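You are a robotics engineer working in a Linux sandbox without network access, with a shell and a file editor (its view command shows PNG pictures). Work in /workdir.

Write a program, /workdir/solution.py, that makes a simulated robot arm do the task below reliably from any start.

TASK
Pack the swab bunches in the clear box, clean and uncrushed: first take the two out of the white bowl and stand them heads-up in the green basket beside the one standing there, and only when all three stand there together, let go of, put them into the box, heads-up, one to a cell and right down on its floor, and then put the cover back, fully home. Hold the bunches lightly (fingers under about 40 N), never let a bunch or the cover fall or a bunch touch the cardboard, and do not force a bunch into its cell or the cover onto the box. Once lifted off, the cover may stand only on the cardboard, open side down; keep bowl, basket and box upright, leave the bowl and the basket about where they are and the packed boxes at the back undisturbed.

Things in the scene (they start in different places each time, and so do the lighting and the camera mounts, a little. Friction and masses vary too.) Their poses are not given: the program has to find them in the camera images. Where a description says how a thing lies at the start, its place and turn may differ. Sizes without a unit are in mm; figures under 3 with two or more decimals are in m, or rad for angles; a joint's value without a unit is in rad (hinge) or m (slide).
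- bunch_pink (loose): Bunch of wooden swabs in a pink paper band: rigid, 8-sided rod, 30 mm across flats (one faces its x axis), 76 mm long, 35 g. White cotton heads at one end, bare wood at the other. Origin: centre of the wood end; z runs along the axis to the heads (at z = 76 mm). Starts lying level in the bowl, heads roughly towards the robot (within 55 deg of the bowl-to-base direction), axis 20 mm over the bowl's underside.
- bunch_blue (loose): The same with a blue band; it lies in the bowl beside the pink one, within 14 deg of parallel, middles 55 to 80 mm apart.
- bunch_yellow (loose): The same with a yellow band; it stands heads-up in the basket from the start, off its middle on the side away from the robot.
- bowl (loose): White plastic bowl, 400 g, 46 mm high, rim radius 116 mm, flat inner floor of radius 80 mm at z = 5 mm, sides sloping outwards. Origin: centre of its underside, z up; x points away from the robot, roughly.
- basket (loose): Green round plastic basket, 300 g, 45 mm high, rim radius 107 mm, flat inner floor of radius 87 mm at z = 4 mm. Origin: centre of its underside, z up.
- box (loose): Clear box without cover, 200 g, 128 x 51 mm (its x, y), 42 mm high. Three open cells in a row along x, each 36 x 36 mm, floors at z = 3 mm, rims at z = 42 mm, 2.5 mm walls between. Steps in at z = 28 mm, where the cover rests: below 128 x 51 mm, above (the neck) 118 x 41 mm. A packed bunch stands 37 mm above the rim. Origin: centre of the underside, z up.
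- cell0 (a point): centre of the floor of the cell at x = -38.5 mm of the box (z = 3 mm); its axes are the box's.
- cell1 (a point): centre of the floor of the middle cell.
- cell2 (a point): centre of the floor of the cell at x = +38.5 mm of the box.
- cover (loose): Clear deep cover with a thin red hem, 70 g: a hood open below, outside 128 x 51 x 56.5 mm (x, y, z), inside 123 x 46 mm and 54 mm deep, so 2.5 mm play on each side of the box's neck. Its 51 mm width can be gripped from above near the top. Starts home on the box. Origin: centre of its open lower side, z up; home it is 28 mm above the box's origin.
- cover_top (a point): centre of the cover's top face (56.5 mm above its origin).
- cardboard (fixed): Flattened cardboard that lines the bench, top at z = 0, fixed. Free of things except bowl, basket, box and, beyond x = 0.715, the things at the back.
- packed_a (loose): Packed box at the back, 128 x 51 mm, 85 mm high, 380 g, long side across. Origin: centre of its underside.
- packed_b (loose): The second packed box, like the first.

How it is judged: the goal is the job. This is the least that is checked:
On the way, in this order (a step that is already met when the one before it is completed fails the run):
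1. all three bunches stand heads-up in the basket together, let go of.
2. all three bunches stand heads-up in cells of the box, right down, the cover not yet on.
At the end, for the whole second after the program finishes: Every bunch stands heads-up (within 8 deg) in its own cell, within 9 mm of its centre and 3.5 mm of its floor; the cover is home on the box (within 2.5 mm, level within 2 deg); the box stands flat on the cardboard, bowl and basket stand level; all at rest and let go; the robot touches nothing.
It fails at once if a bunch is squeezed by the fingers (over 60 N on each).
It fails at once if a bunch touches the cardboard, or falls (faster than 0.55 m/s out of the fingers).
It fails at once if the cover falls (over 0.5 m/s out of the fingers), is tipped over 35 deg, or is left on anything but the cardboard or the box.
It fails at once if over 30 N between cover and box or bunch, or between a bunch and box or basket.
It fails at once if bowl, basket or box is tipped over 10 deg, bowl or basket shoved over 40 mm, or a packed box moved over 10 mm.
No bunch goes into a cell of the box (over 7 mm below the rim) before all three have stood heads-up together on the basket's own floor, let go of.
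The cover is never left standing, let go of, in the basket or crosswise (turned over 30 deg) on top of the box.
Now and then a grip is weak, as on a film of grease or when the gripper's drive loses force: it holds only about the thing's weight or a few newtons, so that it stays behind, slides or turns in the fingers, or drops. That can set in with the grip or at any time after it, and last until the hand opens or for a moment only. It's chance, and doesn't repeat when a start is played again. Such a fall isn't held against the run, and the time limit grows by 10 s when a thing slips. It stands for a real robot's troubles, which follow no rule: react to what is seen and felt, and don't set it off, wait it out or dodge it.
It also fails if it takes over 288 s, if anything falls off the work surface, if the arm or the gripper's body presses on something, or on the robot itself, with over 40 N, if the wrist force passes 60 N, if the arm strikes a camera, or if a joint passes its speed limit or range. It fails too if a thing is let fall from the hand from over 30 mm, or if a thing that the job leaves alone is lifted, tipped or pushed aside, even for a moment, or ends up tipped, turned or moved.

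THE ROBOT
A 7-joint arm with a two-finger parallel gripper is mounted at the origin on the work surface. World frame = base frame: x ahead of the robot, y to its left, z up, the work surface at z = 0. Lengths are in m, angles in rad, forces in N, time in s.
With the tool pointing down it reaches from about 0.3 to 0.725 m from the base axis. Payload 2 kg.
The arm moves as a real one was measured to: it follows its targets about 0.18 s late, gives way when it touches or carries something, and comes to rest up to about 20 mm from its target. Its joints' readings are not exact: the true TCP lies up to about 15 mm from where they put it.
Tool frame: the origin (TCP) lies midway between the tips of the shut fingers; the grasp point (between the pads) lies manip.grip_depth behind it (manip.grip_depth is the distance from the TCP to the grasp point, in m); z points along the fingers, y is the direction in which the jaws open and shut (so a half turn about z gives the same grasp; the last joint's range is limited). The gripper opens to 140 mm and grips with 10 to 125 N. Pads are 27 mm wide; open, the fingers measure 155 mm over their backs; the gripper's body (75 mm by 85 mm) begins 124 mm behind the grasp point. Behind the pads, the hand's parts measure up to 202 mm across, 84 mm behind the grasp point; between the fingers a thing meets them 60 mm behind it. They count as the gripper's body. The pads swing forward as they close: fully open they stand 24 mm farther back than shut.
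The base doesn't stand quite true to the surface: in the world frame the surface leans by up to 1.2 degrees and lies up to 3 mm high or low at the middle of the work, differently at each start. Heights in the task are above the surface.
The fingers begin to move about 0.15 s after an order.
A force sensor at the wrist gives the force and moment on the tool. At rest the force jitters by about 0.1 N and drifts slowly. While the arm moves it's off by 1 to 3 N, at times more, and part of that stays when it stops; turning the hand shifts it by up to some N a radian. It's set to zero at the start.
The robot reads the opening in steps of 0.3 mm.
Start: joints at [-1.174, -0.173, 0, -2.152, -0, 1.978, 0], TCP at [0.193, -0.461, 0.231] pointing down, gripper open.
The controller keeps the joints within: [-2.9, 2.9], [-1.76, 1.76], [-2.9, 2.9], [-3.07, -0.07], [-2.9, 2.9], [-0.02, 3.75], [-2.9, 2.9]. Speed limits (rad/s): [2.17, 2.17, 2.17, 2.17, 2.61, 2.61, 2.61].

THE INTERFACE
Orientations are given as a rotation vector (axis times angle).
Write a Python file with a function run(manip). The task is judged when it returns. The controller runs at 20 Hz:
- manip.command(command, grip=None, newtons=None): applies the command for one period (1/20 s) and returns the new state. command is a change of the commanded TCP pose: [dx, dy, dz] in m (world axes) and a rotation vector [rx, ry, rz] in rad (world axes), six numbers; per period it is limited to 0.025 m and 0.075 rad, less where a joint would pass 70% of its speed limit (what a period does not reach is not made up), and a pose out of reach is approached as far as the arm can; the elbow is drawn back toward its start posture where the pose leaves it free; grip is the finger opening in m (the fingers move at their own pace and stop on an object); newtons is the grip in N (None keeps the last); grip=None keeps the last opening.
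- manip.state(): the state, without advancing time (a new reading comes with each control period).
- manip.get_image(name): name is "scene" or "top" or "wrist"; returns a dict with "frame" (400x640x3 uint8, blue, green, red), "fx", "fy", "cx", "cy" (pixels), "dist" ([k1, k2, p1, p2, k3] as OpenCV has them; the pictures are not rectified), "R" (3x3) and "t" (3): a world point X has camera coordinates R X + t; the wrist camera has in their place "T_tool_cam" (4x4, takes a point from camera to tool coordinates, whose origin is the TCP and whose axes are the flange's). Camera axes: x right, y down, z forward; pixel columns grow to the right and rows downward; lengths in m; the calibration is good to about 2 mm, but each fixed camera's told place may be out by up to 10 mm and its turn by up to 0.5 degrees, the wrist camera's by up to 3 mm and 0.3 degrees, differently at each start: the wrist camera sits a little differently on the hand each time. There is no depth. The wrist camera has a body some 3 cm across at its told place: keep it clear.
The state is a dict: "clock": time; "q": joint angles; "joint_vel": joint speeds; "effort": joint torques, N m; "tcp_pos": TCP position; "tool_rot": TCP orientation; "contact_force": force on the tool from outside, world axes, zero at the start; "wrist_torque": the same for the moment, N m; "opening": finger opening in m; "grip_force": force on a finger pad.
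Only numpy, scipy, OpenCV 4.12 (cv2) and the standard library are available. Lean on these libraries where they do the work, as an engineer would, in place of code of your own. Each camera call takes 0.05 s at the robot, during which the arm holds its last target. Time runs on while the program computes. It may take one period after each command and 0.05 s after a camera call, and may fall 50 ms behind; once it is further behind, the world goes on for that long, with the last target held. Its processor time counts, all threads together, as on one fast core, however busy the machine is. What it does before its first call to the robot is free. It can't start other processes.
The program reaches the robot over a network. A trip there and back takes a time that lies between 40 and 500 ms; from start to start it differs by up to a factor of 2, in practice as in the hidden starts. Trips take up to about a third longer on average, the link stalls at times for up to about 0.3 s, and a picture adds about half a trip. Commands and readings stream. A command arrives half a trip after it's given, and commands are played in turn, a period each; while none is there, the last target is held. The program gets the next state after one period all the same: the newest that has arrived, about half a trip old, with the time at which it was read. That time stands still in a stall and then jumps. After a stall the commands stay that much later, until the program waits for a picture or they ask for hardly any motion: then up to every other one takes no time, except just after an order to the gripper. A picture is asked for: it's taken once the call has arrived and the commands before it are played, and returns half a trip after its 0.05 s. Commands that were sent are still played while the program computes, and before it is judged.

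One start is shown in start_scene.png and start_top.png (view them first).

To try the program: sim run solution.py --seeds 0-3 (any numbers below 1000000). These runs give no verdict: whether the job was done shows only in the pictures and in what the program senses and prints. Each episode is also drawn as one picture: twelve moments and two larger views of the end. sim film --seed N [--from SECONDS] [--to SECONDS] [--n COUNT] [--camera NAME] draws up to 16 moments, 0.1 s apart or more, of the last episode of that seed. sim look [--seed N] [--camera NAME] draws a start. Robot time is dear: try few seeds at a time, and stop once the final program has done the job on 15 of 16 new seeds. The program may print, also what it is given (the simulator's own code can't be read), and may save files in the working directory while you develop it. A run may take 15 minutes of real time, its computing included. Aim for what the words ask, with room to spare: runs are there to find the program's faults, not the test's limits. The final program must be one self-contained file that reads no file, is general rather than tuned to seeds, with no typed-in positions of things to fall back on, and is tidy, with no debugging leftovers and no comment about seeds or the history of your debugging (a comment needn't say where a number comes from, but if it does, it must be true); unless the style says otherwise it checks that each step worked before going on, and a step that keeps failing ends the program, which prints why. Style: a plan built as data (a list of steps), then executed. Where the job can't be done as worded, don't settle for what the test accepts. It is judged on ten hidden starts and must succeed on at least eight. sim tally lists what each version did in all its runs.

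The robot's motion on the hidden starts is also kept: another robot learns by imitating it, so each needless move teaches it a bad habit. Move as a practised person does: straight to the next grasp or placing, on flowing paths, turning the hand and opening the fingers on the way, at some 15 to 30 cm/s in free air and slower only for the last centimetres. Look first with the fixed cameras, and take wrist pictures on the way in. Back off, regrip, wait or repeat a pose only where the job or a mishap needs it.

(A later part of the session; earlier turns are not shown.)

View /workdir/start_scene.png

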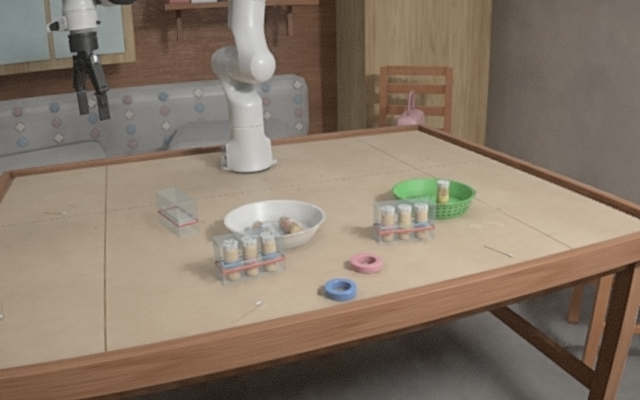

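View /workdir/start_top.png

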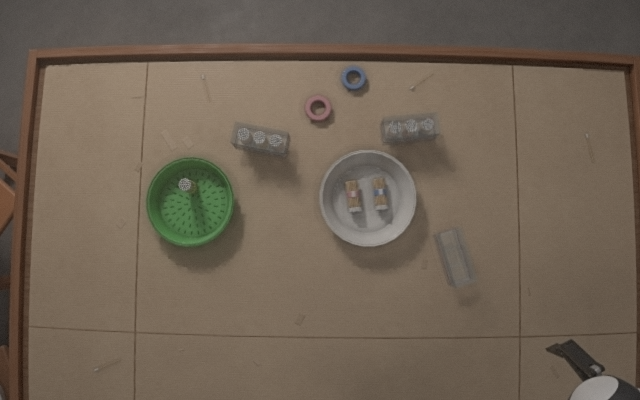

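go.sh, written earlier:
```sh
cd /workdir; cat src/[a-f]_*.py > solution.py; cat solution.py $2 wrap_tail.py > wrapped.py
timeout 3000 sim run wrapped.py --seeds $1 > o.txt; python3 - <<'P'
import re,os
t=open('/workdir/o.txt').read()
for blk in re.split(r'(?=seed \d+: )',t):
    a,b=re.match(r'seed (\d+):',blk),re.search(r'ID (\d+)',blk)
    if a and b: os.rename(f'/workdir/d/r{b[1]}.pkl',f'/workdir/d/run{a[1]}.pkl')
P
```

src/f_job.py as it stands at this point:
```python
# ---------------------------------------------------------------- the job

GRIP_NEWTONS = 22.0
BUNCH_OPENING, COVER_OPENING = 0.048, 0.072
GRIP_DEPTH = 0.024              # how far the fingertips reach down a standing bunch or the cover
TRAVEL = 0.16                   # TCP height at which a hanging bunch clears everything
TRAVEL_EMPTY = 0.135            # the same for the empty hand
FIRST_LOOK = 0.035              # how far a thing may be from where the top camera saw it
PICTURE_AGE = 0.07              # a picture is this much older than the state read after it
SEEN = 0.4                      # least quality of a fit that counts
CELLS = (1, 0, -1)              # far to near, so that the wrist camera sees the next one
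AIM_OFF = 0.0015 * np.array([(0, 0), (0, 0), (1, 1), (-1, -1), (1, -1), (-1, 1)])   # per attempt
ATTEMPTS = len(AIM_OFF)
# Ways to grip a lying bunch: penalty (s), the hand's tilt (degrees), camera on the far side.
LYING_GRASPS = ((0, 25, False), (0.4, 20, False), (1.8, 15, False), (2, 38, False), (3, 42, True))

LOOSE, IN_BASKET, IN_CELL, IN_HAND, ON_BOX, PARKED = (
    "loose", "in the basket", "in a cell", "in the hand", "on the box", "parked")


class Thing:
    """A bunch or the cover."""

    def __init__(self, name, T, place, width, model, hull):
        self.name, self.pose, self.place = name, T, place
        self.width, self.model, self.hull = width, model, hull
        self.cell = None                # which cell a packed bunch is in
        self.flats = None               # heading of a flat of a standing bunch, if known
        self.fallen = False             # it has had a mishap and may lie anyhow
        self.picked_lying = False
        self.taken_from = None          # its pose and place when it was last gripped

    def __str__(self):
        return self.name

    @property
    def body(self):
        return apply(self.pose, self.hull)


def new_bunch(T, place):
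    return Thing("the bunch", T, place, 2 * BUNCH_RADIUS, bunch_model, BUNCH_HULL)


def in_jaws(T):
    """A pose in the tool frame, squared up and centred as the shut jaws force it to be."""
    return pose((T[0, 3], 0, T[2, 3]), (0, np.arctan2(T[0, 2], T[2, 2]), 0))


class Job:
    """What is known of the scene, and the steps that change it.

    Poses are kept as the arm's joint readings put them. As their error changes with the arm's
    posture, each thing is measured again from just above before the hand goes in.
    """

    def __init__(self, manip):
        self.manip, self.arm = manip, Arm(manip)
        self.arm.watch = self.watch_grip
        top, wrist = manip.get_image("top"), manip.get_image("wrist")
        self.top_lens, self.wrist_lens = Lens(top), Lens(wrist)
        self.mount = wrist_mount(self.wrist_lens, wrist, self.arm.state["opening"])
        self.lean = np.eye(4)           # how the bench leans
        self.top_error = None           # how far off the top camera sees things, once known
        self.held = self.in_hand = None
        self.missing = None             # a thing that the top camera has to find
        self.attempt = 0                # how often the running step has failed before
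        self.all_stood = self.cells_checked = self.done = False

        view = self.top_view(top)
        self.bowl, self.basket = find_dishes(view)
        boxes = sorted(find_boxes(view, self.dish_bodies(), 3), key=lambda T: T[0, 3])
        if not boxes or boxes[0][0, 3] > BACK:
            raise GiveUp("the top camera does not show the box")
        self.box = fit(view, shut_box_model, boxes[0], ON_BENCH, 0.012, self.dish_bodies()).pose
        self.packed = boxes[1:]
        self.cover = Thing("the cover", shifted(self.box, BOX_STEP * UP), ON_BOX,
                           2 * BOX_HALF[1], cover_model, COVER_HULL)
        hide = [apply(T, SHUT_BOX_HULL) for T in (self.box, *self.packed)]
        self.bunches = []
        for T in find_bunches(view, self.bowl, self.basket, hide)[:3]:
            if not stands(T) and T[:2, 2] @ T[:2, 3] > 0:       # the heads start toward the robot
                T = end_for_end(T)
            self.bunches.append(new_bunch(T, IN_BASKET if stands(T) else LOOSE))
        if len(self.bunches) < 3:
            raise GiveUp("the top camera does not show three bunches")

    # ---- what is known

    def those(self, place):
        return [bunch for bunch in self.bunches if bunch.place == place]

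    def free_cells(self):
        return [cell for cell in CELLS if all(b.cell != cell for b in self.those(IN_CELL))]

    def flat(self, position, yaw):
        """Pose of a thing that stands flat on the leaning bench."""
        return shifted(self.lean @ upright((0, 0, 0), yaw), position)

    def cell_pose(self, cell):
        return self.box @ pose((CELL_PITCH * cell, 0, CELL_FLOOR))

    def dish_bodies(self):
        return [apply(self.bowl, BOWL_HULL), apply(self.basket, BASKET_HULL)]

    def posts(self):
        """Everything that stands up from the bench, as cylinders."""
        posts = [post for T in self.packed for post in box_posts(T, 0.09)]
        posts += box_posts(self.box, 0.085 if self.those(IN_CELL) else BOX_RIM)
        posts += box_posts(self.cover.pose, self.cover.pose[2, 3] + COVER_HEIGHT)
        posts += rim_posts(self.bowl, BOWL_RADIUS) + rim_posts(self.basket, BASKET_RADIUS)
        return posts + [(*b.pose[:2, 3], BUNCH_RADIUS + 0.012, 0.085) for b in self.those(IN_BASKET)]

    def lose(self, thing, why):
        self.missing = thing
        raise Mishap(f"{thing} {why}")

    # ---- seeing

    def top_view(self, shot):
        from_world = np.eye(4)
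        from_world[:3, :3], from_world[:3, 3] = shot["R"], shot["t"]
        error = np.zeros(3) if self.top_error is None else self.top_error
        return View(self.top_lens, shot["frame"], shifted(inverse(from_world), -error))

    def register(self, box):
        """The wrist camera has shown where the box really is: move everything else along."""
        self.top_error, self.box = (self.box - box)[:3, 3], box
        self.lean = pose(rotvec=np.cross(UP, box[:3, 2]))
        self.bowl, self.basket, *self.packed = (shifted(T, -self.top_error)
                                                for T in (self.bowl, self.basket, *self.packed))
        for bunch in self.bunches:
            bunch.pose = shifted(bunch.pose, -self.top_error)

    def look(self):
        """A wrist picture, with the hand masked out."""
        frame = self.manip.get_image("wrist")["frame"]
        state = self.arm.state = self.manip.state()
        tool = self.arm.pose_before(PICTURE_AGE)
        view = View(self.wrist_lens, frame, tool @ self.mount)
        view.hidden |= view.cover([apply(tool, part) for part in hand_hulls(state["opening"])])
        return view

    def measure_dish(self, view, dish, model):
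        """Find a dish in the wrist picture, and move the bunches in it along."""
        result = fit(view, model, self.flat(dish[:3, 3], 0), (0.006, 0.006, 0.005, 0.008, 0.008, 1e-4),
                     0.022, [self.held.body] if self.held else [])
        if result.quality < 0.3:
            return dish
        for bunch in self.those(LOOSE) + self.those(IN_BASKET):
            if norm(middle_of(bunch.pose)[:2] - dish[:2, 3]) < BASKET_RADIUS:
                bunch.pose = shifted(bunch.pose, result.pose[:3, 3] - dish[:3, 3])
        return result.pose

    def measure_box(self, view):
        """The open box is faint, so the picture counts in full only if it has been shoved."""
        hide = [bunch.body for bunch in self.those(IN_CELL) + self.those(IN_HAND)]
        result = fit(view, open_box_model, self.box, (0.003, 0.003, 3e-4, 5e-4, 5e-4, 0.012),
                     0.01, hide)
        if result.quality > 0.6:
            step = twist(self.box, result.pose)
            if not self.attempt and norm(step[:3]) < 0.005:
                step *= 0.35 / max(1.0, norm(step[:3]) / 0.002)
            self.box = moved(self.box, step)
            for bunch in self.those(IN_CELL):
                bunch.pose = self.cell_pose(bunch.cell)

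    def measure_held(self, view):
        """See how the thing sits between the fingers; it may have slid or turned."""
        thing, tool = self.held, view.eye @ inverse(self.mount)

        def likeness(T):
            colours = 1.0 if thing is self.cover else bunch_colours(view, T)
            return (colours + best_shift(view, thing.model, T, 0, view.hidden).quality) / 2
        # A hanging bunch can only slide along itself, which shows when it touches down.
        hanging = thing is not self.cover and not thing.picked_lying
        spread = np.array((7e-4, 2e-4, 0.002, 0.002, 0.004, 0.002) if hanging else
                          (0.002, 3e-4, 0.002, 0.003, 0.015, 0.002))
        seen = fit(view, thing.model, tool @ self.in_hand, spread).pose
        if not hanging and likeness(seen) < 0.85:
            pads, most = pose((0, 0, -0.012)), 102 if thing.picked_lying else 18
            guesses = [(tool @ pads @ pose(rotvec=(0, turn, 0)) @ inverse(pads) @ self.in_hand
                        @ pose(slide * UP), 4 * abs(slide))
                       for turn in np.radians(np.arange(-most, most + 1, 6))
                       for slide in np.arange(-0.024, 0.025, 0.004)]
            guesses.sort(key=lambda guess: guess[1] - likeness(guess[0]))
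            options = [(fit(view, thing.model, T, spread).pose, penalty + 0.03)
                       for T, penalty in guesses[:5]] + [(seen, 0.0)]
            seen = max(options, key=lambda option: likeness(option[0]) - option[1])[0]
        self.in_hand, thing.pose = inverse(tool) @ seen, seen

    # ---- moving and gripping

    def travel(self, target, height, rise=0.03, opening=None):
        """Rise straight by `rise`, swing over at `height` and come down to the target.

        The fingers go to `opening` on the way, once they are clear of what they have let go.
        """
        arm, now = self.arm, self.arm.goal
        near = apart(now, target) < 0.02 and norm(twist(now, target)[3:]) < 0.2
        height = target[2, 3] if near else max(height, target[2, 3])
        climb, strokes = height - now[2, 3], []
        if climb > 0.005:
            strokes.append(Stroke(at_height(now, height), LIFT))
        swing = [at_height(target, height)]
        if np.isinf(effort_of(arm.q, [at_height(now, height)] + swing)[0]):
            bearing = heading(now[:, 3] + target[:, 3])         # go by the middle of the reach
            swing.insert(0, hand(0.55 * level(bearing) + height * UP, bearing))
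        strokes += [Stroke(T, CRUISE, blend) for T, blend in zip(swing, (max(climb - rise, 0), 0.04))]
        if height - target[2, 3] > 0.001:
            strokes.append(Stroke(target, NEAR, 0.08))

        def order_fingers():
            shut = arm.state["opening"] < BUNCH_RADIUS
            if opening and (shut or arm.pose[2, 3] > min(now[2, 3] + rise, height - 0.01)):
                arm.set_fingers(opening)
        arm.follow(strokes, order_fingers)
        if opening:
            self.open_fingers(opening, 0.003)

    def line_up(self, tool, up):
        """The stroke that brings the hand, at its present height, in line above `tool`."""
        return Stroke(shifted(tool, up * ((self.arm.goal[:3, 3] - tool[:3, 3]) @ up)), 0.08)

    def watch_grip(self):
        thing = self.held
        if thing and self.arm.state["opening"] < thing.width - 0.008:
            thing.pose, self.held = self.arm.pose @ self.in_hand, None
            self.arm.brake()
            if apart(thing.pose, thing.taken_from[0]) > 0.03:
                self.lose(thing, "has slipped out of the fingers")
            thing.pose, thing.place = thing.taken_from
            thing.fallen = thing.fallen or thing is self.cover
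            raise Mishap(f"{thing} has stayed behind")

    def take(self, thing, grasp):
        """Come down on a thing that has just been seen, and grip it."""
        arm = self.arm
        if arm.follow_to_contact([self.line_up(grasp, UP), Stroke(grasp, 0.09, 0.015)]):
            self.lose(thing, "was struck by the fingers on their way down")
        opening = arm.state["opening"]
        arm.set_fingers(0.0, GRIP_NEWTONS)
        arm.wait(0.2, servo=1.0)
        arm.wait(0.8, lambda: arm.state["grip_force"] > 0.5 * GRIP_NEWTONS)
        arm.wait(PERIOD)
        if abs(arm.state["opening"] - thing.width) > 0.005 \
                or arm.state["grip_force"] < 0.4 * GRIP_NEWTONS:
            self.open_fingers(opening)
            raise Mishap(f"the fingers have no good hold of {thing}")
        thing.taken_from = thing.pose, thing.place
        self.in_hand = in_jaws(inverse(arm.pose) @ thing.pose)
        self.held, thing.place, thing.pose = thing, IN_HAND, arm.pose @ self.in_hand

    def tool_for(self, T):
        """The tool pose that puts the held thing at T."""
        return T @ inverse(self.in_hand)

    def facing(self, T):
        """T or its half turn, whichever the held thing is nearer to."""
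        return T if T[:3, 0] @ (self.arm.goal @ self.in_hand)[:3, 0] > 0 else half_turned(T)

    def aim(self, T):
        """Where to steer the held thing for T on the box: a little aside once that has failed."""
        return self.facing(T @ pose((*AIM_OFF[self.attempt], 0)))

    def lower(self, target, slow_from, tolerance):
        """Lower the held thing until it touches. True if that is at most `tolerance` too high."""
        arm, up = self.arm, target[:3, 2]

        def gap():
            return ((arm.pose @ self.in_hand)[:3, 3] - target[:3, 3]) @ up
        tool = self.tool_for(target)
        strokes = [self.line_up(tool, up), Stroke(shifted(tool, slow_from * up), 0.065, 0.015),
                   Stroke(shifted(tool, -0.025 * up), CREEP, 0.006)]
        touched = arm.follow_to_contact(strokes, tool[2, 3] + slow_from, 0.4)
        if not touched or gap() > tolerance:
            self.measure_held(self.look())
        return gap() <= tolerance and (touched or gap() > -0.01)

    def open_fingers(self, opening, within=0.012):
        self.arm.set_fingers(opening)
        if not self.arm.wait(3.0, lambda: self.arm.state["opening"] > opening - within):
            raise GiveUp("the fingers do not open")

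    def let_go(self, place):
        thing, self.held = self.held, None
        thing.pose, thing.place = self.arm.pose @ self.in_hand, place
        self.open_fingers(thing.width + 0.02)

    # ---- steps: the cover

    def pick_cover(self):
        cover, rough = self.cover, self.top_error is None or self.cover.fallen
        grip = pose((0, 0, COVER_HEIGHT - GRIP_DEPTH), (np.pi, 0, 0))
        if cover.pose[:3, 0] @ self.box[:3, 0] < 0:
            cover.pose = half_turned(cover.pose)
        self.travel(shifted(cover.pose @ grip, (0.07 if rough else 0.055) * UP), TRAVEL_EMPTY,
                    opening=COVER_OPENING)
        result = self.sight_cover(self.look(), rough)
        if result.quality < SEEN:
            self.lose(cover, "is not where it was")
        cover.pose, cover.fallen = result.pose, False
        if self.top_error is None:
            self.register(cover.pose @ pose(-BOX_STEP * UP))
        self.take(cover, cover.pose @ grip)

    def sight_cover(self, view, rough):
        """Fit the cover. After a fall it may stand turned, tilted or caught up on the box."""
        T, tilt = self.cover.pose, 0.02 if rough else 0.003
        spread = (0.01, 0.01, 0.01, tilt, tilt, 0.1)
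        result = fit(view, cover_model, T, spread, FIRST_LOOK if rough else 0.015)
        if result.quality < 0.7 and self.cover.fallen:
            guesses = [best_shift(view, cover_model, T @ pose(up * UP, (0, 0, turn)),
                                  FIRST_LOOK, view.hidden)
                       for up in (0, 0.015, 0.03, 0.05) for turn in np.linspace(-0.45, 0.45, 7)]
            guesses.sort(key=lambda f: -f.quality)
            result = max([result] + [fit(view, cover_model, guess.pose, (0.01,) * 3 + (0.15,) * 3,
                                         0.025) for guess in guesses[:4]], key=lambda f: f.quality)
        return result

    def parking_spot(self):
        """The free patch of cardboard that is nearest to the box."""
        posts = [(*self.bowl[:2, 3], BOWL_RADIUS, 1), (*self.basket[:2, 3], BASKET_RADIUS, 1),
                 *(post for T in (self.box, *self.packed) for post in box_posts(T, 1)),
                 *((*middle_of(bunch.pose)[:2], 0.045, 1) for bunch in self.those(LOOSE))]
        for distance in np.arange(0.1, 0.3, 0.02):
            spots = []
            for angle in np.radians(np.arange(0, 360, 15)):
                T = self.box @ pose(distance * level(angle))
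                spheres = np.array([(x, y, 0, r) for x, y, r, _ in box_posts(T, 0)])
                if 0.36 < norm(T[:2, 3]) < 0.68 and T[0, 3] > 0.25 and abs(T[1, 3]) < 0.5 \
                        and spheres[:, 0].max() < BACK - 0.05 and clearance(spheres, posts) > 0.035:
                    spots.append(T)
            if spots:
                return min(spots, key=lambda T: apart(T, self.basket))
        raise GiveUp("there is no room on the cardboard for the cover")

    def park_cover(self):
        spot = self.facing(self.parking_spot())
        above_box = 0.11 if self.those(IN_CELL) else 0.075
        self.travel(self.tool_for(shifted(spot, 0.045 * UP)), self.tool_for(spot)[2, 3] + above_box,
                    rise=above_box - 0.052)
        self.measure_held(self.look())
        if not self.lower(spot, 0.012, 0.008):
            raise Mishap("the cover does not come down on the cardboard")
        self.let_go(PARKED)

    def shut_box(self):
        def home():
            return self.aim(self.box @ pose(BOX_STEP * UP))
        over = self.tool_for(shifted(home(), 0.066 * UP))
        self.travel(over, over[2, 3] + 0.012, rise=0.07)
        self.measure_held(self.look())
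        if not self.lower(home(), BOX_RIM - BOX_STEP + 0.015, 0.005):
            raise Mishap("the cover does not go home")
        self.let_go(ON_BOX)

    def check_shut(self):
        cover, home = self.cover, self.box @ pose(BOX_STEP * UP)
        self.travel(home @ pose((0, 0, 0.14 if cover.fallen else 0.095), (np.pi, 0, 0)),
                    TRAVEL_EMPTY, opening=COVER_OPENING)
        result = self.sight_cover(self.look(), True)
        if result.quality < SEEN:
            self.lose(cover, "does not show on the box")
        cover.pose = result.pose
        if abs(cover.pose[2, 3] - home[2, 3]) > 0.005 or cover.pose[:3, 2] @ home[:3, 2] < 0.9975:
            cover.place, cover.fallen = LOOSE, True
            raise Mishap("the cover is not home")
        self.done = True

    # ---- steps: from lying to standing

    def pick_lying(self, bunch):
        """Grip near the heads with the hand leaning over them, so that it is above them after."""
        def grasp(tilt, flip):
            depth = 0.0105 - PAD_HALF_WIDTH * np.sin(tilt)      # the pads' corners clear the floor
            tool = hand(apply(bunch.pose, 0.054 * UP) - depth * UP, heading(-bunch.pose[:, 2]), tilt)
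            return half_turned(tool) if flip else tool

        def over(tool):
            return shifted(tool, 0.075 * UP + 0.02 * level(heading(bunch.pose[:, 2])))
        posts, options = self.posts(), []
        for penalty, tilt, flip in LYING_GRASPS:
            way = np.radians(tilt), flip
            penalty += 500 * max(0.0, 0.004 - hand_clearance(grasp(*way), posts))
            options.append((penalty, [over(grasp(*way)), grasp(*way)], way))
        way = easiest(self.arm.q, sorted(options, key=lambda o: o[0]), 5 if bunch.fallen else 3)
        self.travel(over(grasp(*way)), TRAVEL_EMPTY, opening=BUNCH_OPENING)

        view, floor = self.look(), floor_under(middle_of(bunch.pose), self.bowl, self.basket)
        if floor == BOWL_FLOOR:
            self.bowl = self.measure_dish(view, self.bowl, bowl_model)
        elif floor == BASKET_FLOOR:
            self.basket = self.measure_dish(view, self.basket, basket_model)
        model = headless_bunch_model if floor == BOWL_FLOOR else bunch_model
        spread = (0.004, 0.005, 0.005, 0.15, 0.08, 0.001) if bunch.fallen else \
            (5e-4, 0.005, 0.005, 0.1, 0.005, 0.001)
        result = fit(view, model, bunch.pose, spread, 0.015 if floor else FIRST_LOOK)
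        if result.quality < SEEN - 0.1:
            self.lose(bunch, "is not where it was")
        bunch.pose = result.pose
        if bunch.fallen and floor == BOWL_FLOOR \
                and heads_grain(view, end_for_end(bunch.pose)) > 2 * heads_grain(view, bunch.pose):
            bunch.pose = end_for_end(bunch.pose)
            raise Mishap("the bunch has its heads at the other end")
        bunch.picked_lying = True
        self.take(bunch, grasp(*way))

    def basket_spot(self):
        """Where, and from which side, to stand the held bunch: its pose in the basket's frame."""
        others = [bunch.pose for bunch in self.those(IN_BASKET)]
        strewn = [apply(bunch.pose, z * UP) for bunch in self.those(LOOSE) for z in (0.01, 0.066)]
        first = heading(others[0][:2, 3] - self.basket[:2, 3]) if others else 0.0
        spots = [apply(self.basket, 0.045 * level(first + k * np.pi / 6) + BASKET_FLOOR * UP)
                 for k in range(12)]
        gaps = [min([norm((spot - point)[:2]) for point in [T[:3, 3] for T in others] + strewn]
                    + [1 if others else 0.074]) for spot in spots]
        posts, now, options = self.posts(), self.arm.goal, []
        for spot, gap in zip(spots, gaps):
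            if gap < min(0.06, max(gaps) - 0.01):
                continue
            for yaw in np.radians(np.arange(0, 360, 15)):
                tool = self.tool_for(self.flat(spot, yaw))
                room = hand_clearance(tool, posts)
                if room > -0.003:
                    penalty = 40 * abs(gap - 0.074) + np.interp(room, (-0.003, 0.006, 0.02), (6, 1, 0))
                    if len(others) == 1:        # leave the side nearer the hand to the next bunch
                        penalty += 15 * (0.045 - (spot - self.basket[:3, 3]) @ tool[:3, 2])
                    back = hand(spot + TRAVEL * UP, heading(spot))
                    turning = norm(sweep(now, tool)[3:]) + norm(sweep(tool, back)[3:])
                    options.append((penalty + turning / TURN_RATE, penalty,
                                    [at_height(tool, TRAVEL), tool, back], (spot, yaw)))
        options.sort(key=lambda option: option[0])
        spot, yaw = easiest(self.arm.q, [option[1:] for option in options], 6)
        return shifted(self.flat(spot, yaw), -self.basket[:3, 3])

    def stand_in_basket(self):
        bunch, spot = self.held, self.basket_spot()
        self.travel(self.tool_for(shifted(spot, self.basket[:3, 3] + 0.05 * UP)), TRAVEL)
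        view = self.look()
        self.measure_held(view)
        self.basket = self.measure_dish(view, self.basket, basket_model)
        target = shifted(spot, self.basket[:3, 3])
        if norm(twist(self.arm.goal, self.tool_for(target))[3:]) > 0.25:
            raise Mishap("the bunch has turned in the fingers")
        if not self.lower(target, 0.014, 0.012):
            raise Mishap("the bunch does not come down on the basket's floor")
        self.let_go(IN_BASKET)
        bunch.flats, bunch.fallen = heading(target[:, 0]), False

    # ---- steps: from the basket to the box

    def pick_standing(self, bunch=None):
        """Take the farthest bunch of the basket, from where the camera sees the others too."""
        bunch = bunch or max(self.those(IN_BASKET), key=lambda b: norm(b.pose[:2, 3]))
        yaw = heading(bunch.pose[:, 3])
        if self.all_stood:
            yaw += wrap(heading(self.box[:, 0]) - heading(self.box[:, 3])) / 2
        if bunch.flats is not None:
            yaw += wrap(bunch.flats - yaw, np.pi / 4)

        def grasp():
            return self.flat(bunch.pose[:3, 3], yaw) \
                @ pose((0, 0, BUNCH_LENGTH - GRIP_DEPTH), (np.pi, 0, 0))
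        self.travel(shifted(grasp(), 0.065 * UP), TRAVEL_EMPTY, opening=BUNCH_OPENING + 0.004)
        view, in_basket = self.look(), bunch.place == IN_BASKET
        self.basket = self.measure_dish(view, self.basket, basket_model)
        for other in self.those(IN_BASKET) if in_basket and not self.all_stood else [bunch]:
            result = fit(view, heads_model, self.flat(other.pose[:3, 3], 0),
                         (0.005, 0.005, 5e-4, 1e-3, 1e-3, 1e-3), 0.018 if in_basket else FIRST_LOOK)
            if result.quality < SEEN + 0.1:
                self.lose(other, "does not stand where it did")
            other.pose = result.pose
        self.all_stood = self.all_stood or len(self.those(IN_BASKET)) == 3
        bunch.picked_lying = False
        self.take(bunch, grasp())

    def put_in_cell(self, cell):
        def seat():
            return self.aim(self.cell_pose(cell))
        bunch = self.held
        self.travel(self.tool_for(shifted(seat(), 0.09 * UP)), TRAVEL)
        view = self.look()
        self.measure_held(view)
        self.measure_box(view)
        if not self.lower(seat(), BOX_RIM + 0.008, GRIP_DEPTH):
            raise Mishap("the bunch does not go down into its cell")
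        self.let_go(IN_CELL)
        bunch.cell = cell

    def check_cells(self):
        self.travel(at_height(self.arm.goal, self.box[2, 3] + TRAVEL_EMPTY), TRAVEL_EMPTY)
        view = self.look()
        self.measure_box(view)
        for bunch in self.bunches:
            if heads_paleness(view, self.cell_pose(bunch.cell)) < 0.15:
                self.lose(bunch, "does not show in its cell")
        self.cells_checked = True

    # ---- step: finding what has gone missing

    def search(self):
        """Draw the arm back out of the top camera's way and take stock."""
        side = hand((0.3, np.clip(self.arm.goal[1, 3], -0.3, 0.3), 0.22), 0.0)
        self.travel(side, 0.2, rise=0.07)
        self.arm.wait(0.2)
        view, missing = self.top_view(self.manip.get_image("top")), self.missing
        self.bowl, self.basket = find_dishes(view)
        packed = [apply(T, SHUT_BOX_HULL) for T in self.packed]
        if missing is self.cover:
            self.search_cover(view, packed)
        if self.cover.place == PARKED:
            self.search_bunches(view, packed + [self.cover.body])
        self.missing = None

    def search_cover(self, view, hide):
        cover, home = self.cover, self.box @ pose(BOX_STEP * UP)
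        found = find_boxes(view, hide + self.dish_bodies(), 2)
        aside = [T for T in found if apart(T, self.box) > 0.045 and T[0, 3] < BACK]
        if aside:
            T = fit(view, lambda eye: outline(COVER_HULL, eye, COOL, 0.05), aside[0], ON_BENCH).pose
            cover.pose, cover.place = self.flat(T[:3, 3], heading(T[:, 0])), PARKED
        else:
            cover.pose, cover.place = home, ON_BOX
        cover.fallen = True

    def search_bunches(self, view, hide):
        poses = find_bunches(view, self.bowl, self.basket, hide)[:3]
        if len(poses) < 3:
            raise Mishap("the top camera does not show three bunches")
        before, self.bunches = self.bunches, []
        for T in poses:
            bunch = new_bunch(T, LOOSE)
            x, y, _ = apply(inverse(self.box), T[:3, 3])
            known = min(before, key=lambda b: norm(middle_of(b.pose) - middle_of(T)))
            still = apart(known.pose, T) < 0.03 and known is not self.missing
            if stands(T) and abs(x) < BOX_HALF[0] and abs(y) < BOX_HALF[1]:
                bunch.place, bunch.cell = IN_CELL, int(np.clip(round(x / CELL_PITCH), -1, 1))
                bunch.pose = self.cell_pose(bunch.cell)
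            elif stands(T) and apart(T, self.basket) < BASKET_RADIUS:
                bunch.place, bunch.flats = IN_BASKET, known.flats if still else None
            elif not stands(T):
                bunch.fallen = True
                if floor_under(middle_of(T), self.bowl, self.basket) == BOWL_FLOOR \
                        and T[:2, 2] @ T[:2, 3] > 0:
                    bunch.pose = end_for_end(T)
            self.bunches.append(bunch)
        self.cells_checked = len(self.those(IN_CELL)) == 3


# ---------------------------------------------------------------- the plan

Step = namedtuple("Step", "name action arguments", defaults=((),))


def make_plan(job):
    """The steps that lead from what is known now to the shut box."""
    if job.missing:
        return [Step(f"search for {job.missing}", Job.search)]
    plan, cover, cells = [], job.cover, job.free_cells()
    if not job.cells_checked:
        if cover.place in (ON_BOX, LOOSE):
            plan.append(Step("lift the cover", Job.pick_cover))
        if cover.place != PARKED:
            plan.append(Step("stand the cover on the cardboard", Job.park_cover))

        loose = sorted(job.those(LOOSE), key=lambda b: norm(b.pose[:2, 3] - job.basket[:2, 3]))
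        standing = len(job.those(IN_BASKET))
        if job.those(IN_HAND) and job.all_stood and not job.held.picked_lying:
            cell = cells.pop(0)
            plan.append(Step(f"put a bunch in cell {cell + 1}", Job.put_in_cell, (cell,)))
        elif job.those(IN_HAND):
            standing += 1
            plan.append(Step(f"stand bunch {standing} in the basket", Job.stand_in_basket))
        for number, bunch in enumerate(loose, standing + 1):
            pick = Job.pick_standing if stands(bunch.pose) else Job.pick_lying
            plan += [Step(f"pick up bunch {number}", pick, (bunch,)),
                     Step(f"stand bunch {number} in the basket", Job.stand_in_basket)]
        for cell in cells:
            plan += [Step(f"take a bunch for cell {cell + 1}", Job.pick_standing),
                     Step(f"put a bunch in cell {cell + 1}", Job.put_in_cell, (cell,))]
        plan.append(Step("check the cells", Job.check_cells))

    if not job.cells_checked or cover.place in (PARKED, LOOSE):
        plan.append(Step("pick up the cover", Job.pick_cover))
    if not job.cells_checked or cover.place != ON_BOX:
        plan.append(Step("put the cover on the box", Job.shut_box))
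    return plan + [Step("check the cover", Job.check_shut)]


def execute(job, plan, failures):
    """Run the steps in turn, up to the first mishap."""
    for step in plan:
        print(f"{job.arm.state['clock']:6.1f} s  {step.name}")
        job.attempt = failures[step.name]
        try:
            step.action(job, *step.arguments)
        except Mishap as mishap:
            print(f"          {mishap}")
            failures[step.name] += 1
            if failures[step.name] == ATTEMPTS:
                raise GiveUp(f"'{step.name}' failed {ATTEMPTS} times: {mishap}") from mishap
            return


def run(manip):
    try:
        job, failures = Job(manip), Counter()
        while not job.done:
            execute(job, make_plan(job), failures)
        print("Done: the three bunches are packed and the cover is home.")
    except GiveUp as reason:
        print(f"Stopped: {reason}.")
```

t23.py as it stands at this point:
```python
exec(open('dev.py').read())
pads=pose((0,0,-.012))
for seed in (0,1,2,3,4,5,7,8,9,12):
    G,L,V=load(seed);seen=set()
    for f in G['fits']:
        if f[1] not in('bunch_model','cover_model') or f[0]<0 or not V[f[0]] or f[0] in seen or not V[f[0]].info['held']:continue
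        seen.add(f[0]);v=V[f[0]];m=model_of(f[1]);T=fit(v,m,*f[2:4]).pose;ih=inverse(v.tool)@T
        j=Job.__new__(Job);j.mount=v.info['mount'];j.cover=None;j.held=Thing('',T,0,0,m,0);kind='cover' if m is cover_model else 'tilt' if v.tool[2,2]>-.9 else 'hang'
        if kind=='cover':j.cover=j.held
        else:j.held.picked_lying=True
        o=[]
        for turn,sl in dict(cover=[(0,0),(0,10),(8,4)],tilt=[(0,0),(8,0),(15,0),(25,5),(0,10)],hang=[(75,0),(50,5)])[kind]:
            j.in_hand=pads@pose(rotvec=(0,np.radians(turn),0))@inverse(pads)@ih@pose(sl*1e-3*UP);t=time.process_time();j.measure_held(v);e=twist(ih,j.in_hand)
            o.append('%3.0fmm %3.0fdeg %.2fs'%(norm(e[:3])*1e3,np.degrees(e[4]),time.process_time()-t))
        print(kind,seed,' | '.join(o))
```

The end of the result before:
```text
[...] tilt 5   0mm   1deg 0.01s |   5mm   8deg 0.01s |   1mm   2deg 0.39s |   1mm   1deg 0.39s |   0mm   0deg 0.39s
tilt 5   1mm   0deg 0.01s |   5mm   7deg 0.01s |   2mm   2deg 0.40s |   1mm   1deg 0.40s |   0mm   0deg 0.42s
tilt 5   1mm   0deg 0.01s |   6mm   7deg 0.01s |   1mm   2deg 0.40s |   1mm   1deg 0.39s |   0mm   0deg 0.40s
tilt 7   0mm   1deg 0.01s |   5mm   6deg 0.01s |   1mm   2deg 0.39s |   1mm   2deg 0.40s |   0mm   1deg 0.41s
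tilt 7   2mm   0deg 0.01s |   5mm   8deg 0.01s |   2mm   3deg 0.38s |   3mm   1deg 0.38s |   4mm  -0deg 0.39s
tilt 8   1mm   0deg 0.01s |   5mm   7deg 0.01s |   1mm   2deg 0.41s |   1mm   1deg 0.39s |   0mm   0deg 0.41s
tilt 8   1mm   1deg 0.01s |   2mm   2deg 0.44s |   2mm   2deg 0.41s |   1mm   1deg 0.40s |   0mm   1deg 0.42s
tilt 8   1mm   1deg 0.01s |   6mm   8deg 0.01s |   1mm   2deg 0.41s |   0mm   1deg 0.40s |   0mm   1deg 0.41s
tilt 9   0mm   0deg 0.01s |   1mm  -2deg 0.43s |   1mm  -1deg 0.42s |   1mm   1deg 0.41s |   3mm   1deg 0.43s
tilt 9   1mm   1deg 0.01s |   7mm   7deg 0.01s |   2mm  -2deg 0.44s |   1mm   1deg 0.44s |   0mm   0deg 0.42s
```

```bash
cd /workdir && python3 - <<'P'
def sub(f,a,b):
    t=open(f).read();assert t.count(a)==1,(f,a,t.count(a));open(f,'w').write(t.replace(a,b))
A,B,C,D,E,F=['src/'+x for x in('a_head.py','b_arm.py','c_vision.py','d_survey.py','e_reach.py','f_job.py')]
sub(F,"colours = 1.0 if","colours = 0.7 if")
sub(F,"if not hanging and likeness(seen) < 0.85:","if not hanging and (self.attempt or likeness(seen) < 0.85):")
sub('t23.py',"j.cover=None;","j.cover=None;j.attempt=0;")
sub('t23.py',"        o=[]\n","        o=[]\n        if kind!='cover':continue\n")
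sub('t23.py',"(8,4)]","(8,4),(4,0),(-4,0),(-12,6)]")
P
timeout 300 python3 t23.py;  time bash go.sh 12,13,14,20; cat o.txt | grep -v "fit \(bowl\)"
```

```text
cover 0   0mm   0deg 0.01s |   2mm  -0deg 0.01s |   0mm   0deg 0.10s |   1mm   2deg 0.01s |   1mm  -2deg 0.01s |   0mm  -0deg 0.11s
cover 0   1mm  -0deg 0.01s |   3mm  -0deg 0.01s |   2mm   1deg 0.10s |   1mm   3deg 0.01s |   2mm  -2deg 0.01s |   2mm   0deg 0.11s
cover 1   0mm  -0deg 0.01s |   2mm  -1deg 0.01s |   2mm  -2deg 0.11s |   0mm   3deg 0.01s |   0mm  -2deg 0.01s |   1mm  -0deg 0.11s
cover 1   1mm  -0deg 0.01s |   1mm  -1deg 0.10s |   0mm   1deg 0.10s |   1mm   2deg 0.01s |   1mm  -2deg 0.01s |   0mm  -0deg 0.10s
cover 2   1mm   0deg 0.01s |   1mm  -1deg 0.11s |   2mm   1deg 0.11s |   1mm   3deg 0.01s |   2mm  -2deg 0.01s |   1mm  -1deg 0.11s
cover 2   0mm  -0deg 0.01s |   3mm  -1deg 0.01s |   0mm   0deg 0.11s |   0mm   2deg 0.01s |   1mm  -2deg 0.01s |   1mm  -0deg 0.12s
cover 3   0mm   0deg 0.01s |   2mm  -0deg 0.01s |   0mm   1deg 0.11s |   0mm   2deg 0.01s |   0mm  -2deg 0.01s |   1mm  -0deg 0.11s
cover 3   0mm  -0deg 0.01s |   3mm  -1deg 0.01s |   0mm   1deg 0.10s |   0mm   2deg 0.01s |   1mm  -2deg 0.01s |   1mm  -0deg 0.11s
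cover 4   0mm  -0deg 0.01s |   2mm  -0deg 0.01s |   0mm   0deg 0.11s |   1mm   1deg 0.01s |   0mm  -2deg 0.01s |   1mm  -0deg 0.11s
cover 4   0mm  -0deg 0.01s |   3mm  -0deg 0.01s |   1mm   1deg 0.11s |   1mm  -1deg 0.11s |   2mm  -2deg 0.01s |   1mm  -1deg 0.10s
cover 5   1mm  -0deg 0.01s |   2mm  -2deg 0.11s |   2mm   1deg 0.10s |   2mm   2deg 0.01s |   2mm  -3deg 0.01s |   2mm  -2deg 0.12s
cover 5   0mm  -0deg 0.01s |   3mm  -1deg 0.01s |   0mm   1deg 0.11s |   0mm   2deg 0.01s |   2mm  -2deg 0.01s |   1mm  -1deg 0.11s
cover 7   0mm  -0deg 0.01s |   2mm  -0deg 0.01s |   0mm   1deg 0.11s |   0mm   2deg 0.01s |   1mm  -2deg 0.01s |   1mm  -0deg 0.11s
cover 7   0mm  -0deg 0.01s |   4mm  -0deg 0.01s |   0mm   1deg 0.11s |   0mm   2deg 0.01s |   1mm  -2deg 0.01s |   1mm  -0deg 0.10s
cover 8   0mm   0deg 0.10s |   4mm  -0deg 0.11s |   2mm  -3deg 0.11s |   4mm  -2deg 0.11s |   2mm  -3deg 0.11s |   4mm  -0deg 0.11s
cover 8   0mm  -0deg 0.01s |   3mm  -1deg 0.01s |   2mm  -2deg 0.10s |   0mm   1deg 0.01s |   1mm  -2deg 0.01s |   2mm  -0deg 0.11s
cover 9   1mm  -0deg 0.11s |   2mm  -1deg 0.11s |   1mm   0deg 0.11s |   2mm   2deg 0.12s |   1mm  -2deg 0.12s |   0mm  -0deg 0.12s
cover 9   0mm  -0deg 0.01s |   2mm  -1deg 0.01s |   0mm   1deg 0.11s |   1mm   2deg 0.01s |   2mm  -2deg 0.01s |   1mm  -1deg 0.12s
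cover 12   0mm  -0deg 0.01s |   1mm  -0deg 0.01s |   0mm   0deg 0.12s |   0mm   2deg 0.01s |   0mm  -2deg 0.01s |   0mm  -0deg 0.12s
seed 12: ran (70.98 s, 0.47 s of it while the program computed)
  peaks (forces smoothed over 0.04 s; joint_speed as a share of its limit): {'wrist_N': 9.8, 'joint_speed': 0.4}
  printed:
       0.0 s  lift the cover
          fit cover_model 0.85 [  0.   -7.3   7.5 -10.1 -21.7  25.6]
       5.2 s  stand the cover on the cardboard
          fit cover_model 0.89 [-1.1 -0.3 -1.5  0.7 -9.   0.5]
          down True [-0.5  0.2 -2. ] open 50.0 23.5
       8.2 s  pick up bunch 2
          fit headless_bunch_model 0.73 [-0.1  1.4  2.2 17.3  0.8  0. ]
      12.6 s  stand bunch 2 in the basket
          fit bunch_model 0.76 [ 1.2  0.  -2.6  0.8  9.4 -0. ]
          fit basket_model 1.0 [ 0.8  1.8 -5.9  3.5 -2.1  0. ]
          down True [ 1.2  0.6 -3. ] open 28.8 21.5
      18.2 s  pick up bunch 3
          fit headless_bunch_model 0.48 [-0.2  0.6  1.4 18.1  1.9  0. ]
      23.6 s  stand bunch 3 in the basket
          fit bunch_model 0.73 [-2.1 -0.2 -3.4 -0.1 23.  -0. ]
          fit basket_model 0.86 [ 3.3 -0.8 -3.4 -2.  -1.4  0. ]
          down True [1.2 0.8 1.3] open 28.8 21.7
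      29.1 s  take a bunch for cell 2
          fit basket_model 1.0 [ 0.  -0.2  1.1 -0.4 -1.   0. ]
          fit heads_model 0.86 [ 0.4 -0.5 -0.1  0.  -0.   0. ]
          fit heads_model 0.86 [-0.9  3.5  0.1 -0.  -0.   0. ]
          fit heads_model 0.57 [ 1.5  1.  -0.2  0.  -0.  -0. ]
      34.1 s  put a bunch in cell 2
          fit bunch_model 0.64 [-0.5 -0.1  0.2 -0.1 -3.4 -0. ]
          fit open_box_model 0.91 [ 0.9  1.5 -0.1 -0.  -0.   0.1]
          down True [-1.3 -0.2 -3.7] open 30.5 21.8
      40.1 s  take a bunch for cell 1
          fit basket_model 1.0 [ 0.1  0.4  0.9  0.8 -3.5 -0. ]
          fit heads_model 0.61 [-0.5  0.6 -0.2  0.  -0.  -0. ]
      44.6 s  put a bunch in cell 1
          fit bunch_model 0.62 [-0.3  0.  -2.1 -0.3 -0.9 -0. ]
          fit open_box_model 0.85 [ 1.3  0.2 -0.1 -0.  -0.  -3.7]
          down True [-1.3 -0.1 -2.8] open 28.8 22.4
      50.6 s  take a bunch for cell 0
          fit basket_model 0.96 [-0.  -0.9 -0.8  4.3 -8.3  0. ]
          fit heads_model 0.75 [ 0.9  1.  -0.3  0.  -0.   0. ]
      54.9 s  put a bunch in cell 0
          fit bunch_model 0.67 [-0.  -0.1 -0.2  0.5 -2.4  0. ]
          fit open_box_model 0.79 [ 0.1  0.4 -0.  -0.  -0.  -6.5]
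          down True [-0.2 -0.1 -5.2] open 29.1 23.3
      60.6 s  check the cells
          fit open_box_model 0.66 [-1.1  0.7 -0.  -0.  -0.  -1.2]
      61.8 s  pick up the cover
          fit cover_model 0.9 [-0.4 -1.   1.3 -2.1  0.5  1.7]
      64.4 s  put the cover on the box
          fit cover_model 0.89 [ -0.9  -0.2  -0.1  -0.4 -14.3   0.5]
          down True [-0.4 -0.7 -0.8] open 50.0 23.2
      68.4 s  check the cover
          fit cover_model 0.82 [ 1.3  0.4 -0.5  7.1 -1.  -6.4]
    Done: the three bunches are packed and the cover is home.
    ID 78281563
seed 13: ran (74.51 s, 0.75 s of it while the program computed)
  peaks (forces smoothed over 0.04 s; joint_speed as a share of its limit): {'wrist_N': 8.99, 'joint_speed': 0.42}
  printed:
       0.0 s  lift the cover
          fit cover_model 0.95 [-11.8   2.    2.4   3.6   0.8  -4.6]
       4.5 s  stand the cover on the cardboard
          fit cover_model 0.92 [ -0.2  -0.4  -1.6  -0.2 -10.9   0.4]
          down True [-1.  -0.6 -1.4] open 50.0 23.8
       7.5 s  pick up bunch 2
          fit headless_bunch_model 0.83 [-0.1  2.6  0.4 26.5  1.2  0. ]
      12.2 s  stand bunch 2 in the basket
          fit bunch_model 0.54 [  4.3   0.3  -2.   -0.4 -14.2  -0. ]
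          fit bunch_model 0.75 [ 2.5 -0.  -2.6  0.5  3.  -0. ]
          fit bunch_model 0.59 [-2.1 -0.1 -1.1 -0.1 19.6 -0. ]
          fit bunch_model 0.54 [  4.3   0.3  -2.   -0.4 -14.2  -0. ]
          fit bunch_model 0.61 [-1.6 -0.2  2.  -0.4 26.8 -0. ]
          fit bunch_model 0.55 [  3.6   0.4  -5.3  -1.1 -15.9  -0. ]
          fit basket_model 0.0 [ 0.  0.  0. -0. -0.  0.]
          down True [ 0.5  0.  -0.3] open 28.1 29.1
      17.3 s  pick up bunch 3
          fit headless_bunch_model 0.64 [-0.1  0.8  2.   7.4  1.6  0. ]
      22.3 s  stand bunch 3 in the basket
          fit bunch_model 0.78 [ 0.7 -0.1 -1.1  0.2  6.  -0. ]
          fit basket_model 0.92 [-0.3 -7.8 -2.9  5.  -1.4 -0. ]
          down True [ 1.5 -0.9  1.9] open 28.8 22.2
      27.3 s  take a bunch for cell 2
          fit basket_model 0.98 [ 1.5 -3.9  2.6  1.8 -2.  -0. ]
          fit heads_model 0.68 [ 3.2 13.3 -0.3  0.   0.   0. ]
          fit heads_model 0.75 [ 1.5  3.2 -0.2  0.  -0.  -0. ]
          fit heads_model 0.57 [ 1.1  1.3 -0.2  0.  -0.   0. ]
      31.9 s  put a bunch in cell 2
          fit bunch_model 0.58 [-0.3 -0.1 -1.3 -0.3 -2.1 -0. ]
          fit open_box_model 0.86 [ 0.4 -0.2 -0.1 -0.  -0.   0.3]
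          down True [-1.1  0.3 -5.2] open 30.8 21.9
      38.3 s  take a bunch for cell 1
          fit basket_model 0.94 [-0.6  0.2  0.8  4.1 -3.  -0. ]
          fit heads_model 0.54 [ 0.6 -0.9 -0.2  0.   0.   0. ]
      43.1 s  put a bunch in cell 1
          fit bunch_model 0.62 [-0.4 -0.  -1.3 -0.3  1.1  0. ]
          fit open_box_model 0.95 [ 0.4  1.  -0.1 -0.  -0.   4.1]
          down True [-1.3  0.4 -1.3] open 28.8 22.7
      49.4 s  take a bunch for cell 0
          fit basket_model 0.88 [-0.4  0.3 -0.1  3.  -0.6  0. ]
          fit heads_model 0.68 [ 1.  -0.3 -0.2  0.  -0.   0. ]
      54.3 s  put a bunch in cell 0
              the bunch has stayed behind
      55.2 s  take a bunch for cell 0
          fit basket_model 0.88 [ 0.2 -0.2 -0.1  2.6 -0.9 -0. ]
          fit heads_model 0.64 [ 0.9  0.6 -0.2  0.  -0.   0. ]
      57.5 s  put a bunch in cell 0
          fit bunch_model 0.71 [-0.2 -0.  -0.9 -0.1 -2.4 -0. ]
          fit open_box_model 0.8 [-0.7  0.4 -0.  -0.  -0.   3.3]
          down True [-1.3  0.5 -4.4] open 28.8 22.5
      64.0 s  check the cells
          fit open_box_model 0.56 [-0.6  0.2 -0.1 -0.  -0.  -4.7]
      65.4 s  pick up the cover
          fit cover_model 0.91 [-0.3 -0.7  0.1 -1.   0.3 -2.3]
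      68.1 s  put the cover on the box
          fit cover_model 0.9 [ -0.5  -0.3  -0.2   0.2 -11.1   0.7]
          down True [-0.6  0.2 -2. ] open 50.0 23.2
      72.1 s  check the cover
          fit cover_model 0.92 [ 0.9 -0.6  0.3  0.7 -9.8 -2.1]
    Done: the three bunches are packed and the cover is home.
    ID 75606062
seed 14: ran (67.89 s, 0.41 s of it while the program computed)
  peaks (forces smoothed over 0.04 s; joint_speed as a share of its limit): {'wrist_N': 6.82, 'joint_speed': 0.44}
  printed:
       0.0 s  lift the cover
          fit cover_model 0.86 [ -0.3  -8.1   4.5 -19.6 -15.2  -1. ]
       4.7 s  stand the cover on the cardboard
          fit cover_model 0.93 [-0.1 -0.5  0.2  0.1 -7.  -0.1]
          down True [-0.2 -0.3  0.9] open 50.0 23.2
       7.5 s  pick up bunch 2
          fit headless_bunch_model 0.72 [-0.1  0.9  0.8 38.   0.6  0. ]
      11.5 s  stand bunch 2 in the basket
          fit bunch_model 0.8 [ 0.2 -0.1 -2.2  0.6 17.9 -0. ]
          fit basket_model 0.65 [ 3.3 -3.2 -4.2  2.  -1.9  0. ]
          down True [ 1.  -0.5 -6.8] open 28.5 26.6
      16.4 s  pick up bunch 3
          fit headless_bunch_model 0.58 [-0.1 -1.3  0.9 20.9  1.9  0. ]
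      21.1 s  stand bunch 3 in the basket
          fit bunch_model 0.85 [-0.2 -0.2 -2.3  0.8 24.  -0. ]
          fit basket_model 1.0 [ 1.8  5.5 -4.3 10.9  1.7 -0. ]
          down True [ 0.9 -0.8 -0.6] open 28.8 21.8
      25.8 s  take a bunch for cell 2
          fit basket_model 0.98 [ 1.6 -1.3  0.8  2.8 -1.5  0. ]
          fit heads_model 1.0 [-1.2 -4.3 -0.1  0.   0.   0. ]
          fit heads_model 0.79 [ 0.4 -0.9 -0.2  0.  -0.   0. ]
          fit heads_model 0.79 [ 1.3  1.1 -0.1  0.   0.   0. ]
      30.3 s  put a bunch in cell 2
          fit bunch_model 0.75 [-0.3 -0.2  1.3  0.2 -4.1  0. ]
          fit open_box_model 0.91 [ 0.5 -0.2 -0.1 -0.  -0.  -0.8]
          down True [-1.1  0.3 -1.2] open 29.5 21.7
      36.6 s  take a bunch for cell 1
          fit basket_model 0.97 [-0.4 -0.2  0.5  3.7 -1.7 -0. ]
          fit heads_model 0.54 [ 2.4  1.9 -0.2  0.  -0.  -0. ]
      41.2 s  put a bunch in cell 1
          fit bunch_model 0.54 [ 0.3  0.1 -2.4 -0.3 -4.1 -0. ]
          fit open_box_model 0.91 [ 0.4  0.5 -0.  -0.  -0.   0.9]
          down True [-1.   0.1 -3.3] open 28.8 22.1
      47.2 s  take a bunch for cell 0
          fit basket_model 0.89 [-0.4 -0.3  0.5  3.5 -5.3 -0. ]
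          fit heads_model 0.71 [ 2.5  2.2 -0.2  0.  -0.  -0. ]
      52.0 s  put a bunch in cell 0
          fit bunch_model 0.58 [-0.2 -0.1  1.4  0.4 -3.1  0. ]
          fit open_box_model 0.82 [-0.3 -0.  -0.  -0.  -0.   0.2]
          down True [-0.2  0.1 -5.4] open 29.1 22.9
      58.1 s  check the cells
          fit open_box_model 0.63 [-0.2  0.4 -0.1 -0.  -0.  -4.9]
      59.2 s  pick up the cover
          fit cover_model 0.96 [-0.2 -1.   0.7 -1.2  0.4 -3.2]
      61.8 s  put the cover on the box
          fit cover_model 0.83 [-1.1 -0.3  0.4 -1.1 -7.7  0.6]
          down True [-0.8 -1.2  0.4] open 50.0 23.1
      65.5 s  check the cover
          fit cover_model 0.87 [ 0.9  0.4 -0.1 -0.8  0.9 -4.7]
    Done: the three bunches are packed and the cover is home.
    ID 74898025
seed 20: ran (72.83 s, 0.8 s of it while the program computed)
  peaks (forces smoothed over 0.04 s; joint_speed as a share of its limit): {'wrist_N': 10.5, 'joint_speed': 0.5}
  printed:
       0.0 s  lift the cover
          fit cover_model 0.91 [  0.7  11.2   6.1 -15.  -12.   -8.4]
       4.1 s  stand the cover on the cardboard
          fit cover_model 0.98 [ 0.1 -0.3 -0.1  0.5  0.4  0.9]
          down True [ 0.2 -0.2  0. ] open 50.0 25.7
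       6.9 s  pick up bunch 2
          fit headless_bunch_model 0.8 [-0.2  6.7  0.7 64.4  2.4  0. ]
      10.8 s  stand bunch 2 in the basket
          fit bunch_model 0.74 [ 2.8  0.2 -2.6  0.1 -1.5  0. ]
          fit bunch_model 0.74 [ 2.8  0.2 -2.6  0.1 -1.5  0. ]
          fit bunch_model 0.44 [  4.    0.3  -1.6  -0.2 -14.8   0. ]
          fit bunch_model 0.54 [-1.6 -0.  -1.7 -0.6 24.8  0. ]
          fit bunch_model 0.56 [-1.  -0.1  1.3 -0.7 33.7  0. ]
          fit bunch_model 0.3 [ 1.7  0.1  0.5 -0.4  1.1  0. ]
          fit basket_model 0.6 [ 1.8 -7.  -9.9  3.6  3.3 -0. ]
          down True [ 0.8 -0.9 -0.2] open 28.1 29.0
      16.1 s  pick up bunch 3
          fit headless_bunch_model 0.55 [-0.2  0.8  2.8 -2.3  2.2 -0. ]
      20.7 s  stand bunch 3 in the basket
          fit bunch_model 0.78 [-0.9 -0.2 -3.   0.4 30.9 -0. ]
          fit basket_model 1.0 [-0.5  5.5 -0.6  2.8 -2.2  0. ]
          down True [1.5 0.6 0.7] open 28.8 22.5
      26.1 s  take a bunch for cell 2
          fit basket_model 1.0 [ 0.8 -2.7  1.6  2.6 -1.1  0. ]
          fit heads_model 0.96 [ 2.6 -1.1 -0.2  0.   0.   0. ]
          fit heads_model 0.71 [-0.5  0.5 -0.3  0.  -0.   0. ]
          fit heads_model 0.68 [-1.8  2.6 -0.1  0.   0.   0. ]
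      30.6 s  put a bunch in cell 2
              the bunch has stayed behind
      31.5 s  take a bunch for cell 2
          fit basket_model 1.0 [ 1.3  0.3  0.9  4.1 -2.9 -0. ]
          fit heads_model 0.75 [ 1.   1.2 -0.2  0.  -0.  -0. ]
      33.8 s  put a bunch in cell 2
          fit bunch_model 0.67 [ 0.2  0.  -1.3 -0.1 -1.4 -0. ]
          fit open_box_model 0.93 [ 0.8  0.3 -0.1 -0.  -0.  -6.3]
          down True [-0.1  0.  -1.7] open 30.5 22.9
      40.1 s  take a bunch for cell 1
          fit basket_model 0.97 [-1.5  0.4 -0.6  1.2 -1.   0. ]
          fit heads_model 0.61 [-0.2 -0.3 -0.1  0.  -0.   0. ]
      45.4 s  put a bunch in cell 1
          fit bunch_model 0.5 [-0.8  0.   0.6 -0.3 -3.9 -0. ]
          fit open_box_model 0.8 [ 0.6  0.2 -0.  -0.  -0.   0.4]
          down True [-0.8  0.   1.7] open 29.5 22.0
      51.8 s  take a bunch for cell 0
          fit basket_model 0.93 [-0.2 -0.8  1.   3.5 -3.4  0. ]
          fit heads_model 0.64 [-0.3  0.5 -0.3  0.  -0.  -0. ]
      56.8 s  put a bunch in cell 0
          fit bunch_model 0.62 [-1.4  0.1  1.3 -0.6 -2.4 -0. ]
          fit open_box_model 0.87 [-0.2  0.2 -0.  -0.  -0.   0.6]
          down True [-1.4  0.2  1.9] open 28.8 22.3
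      63.1 s  check the cells
          fit open_box_model 0.68 [-1.1  1.1 -0.1 -0.  -0.   2.7]
      64.2 s  pick up the cover
          fit cover_model 0.89 [ 0.8 -1.4  1.6 -2.1 -0.1 -3.5]
      66.8 s  put the cover on the box
          fit cover_model 0.98 [-0.9 -0.3 -1.1 -0.2  0.5  0.8]
          down True [-0.1 -0.4  0.5] open 50.0 23.7
      70.4 s  check the cover
          fit cover_model 0.83 [-0.5  0.5 -0.5  4.6 -1.7 -3.5]
    Done: the three bunches are packed and the cover is home.
    ID 77138286
seed 12 drawn, picture: /workdir/pics/film_49_12.png
seed 13 drawn, picture: /workdir/pics/film_49_13.png
seed 14 drawn, picture: /workdir/pics/film_49_14.png
seed 20 drawn, picture: /workdir/pics/film_49_20.png
4 run

real	1m49.464s
user	0m0.063s
sys	0m0.012s
```

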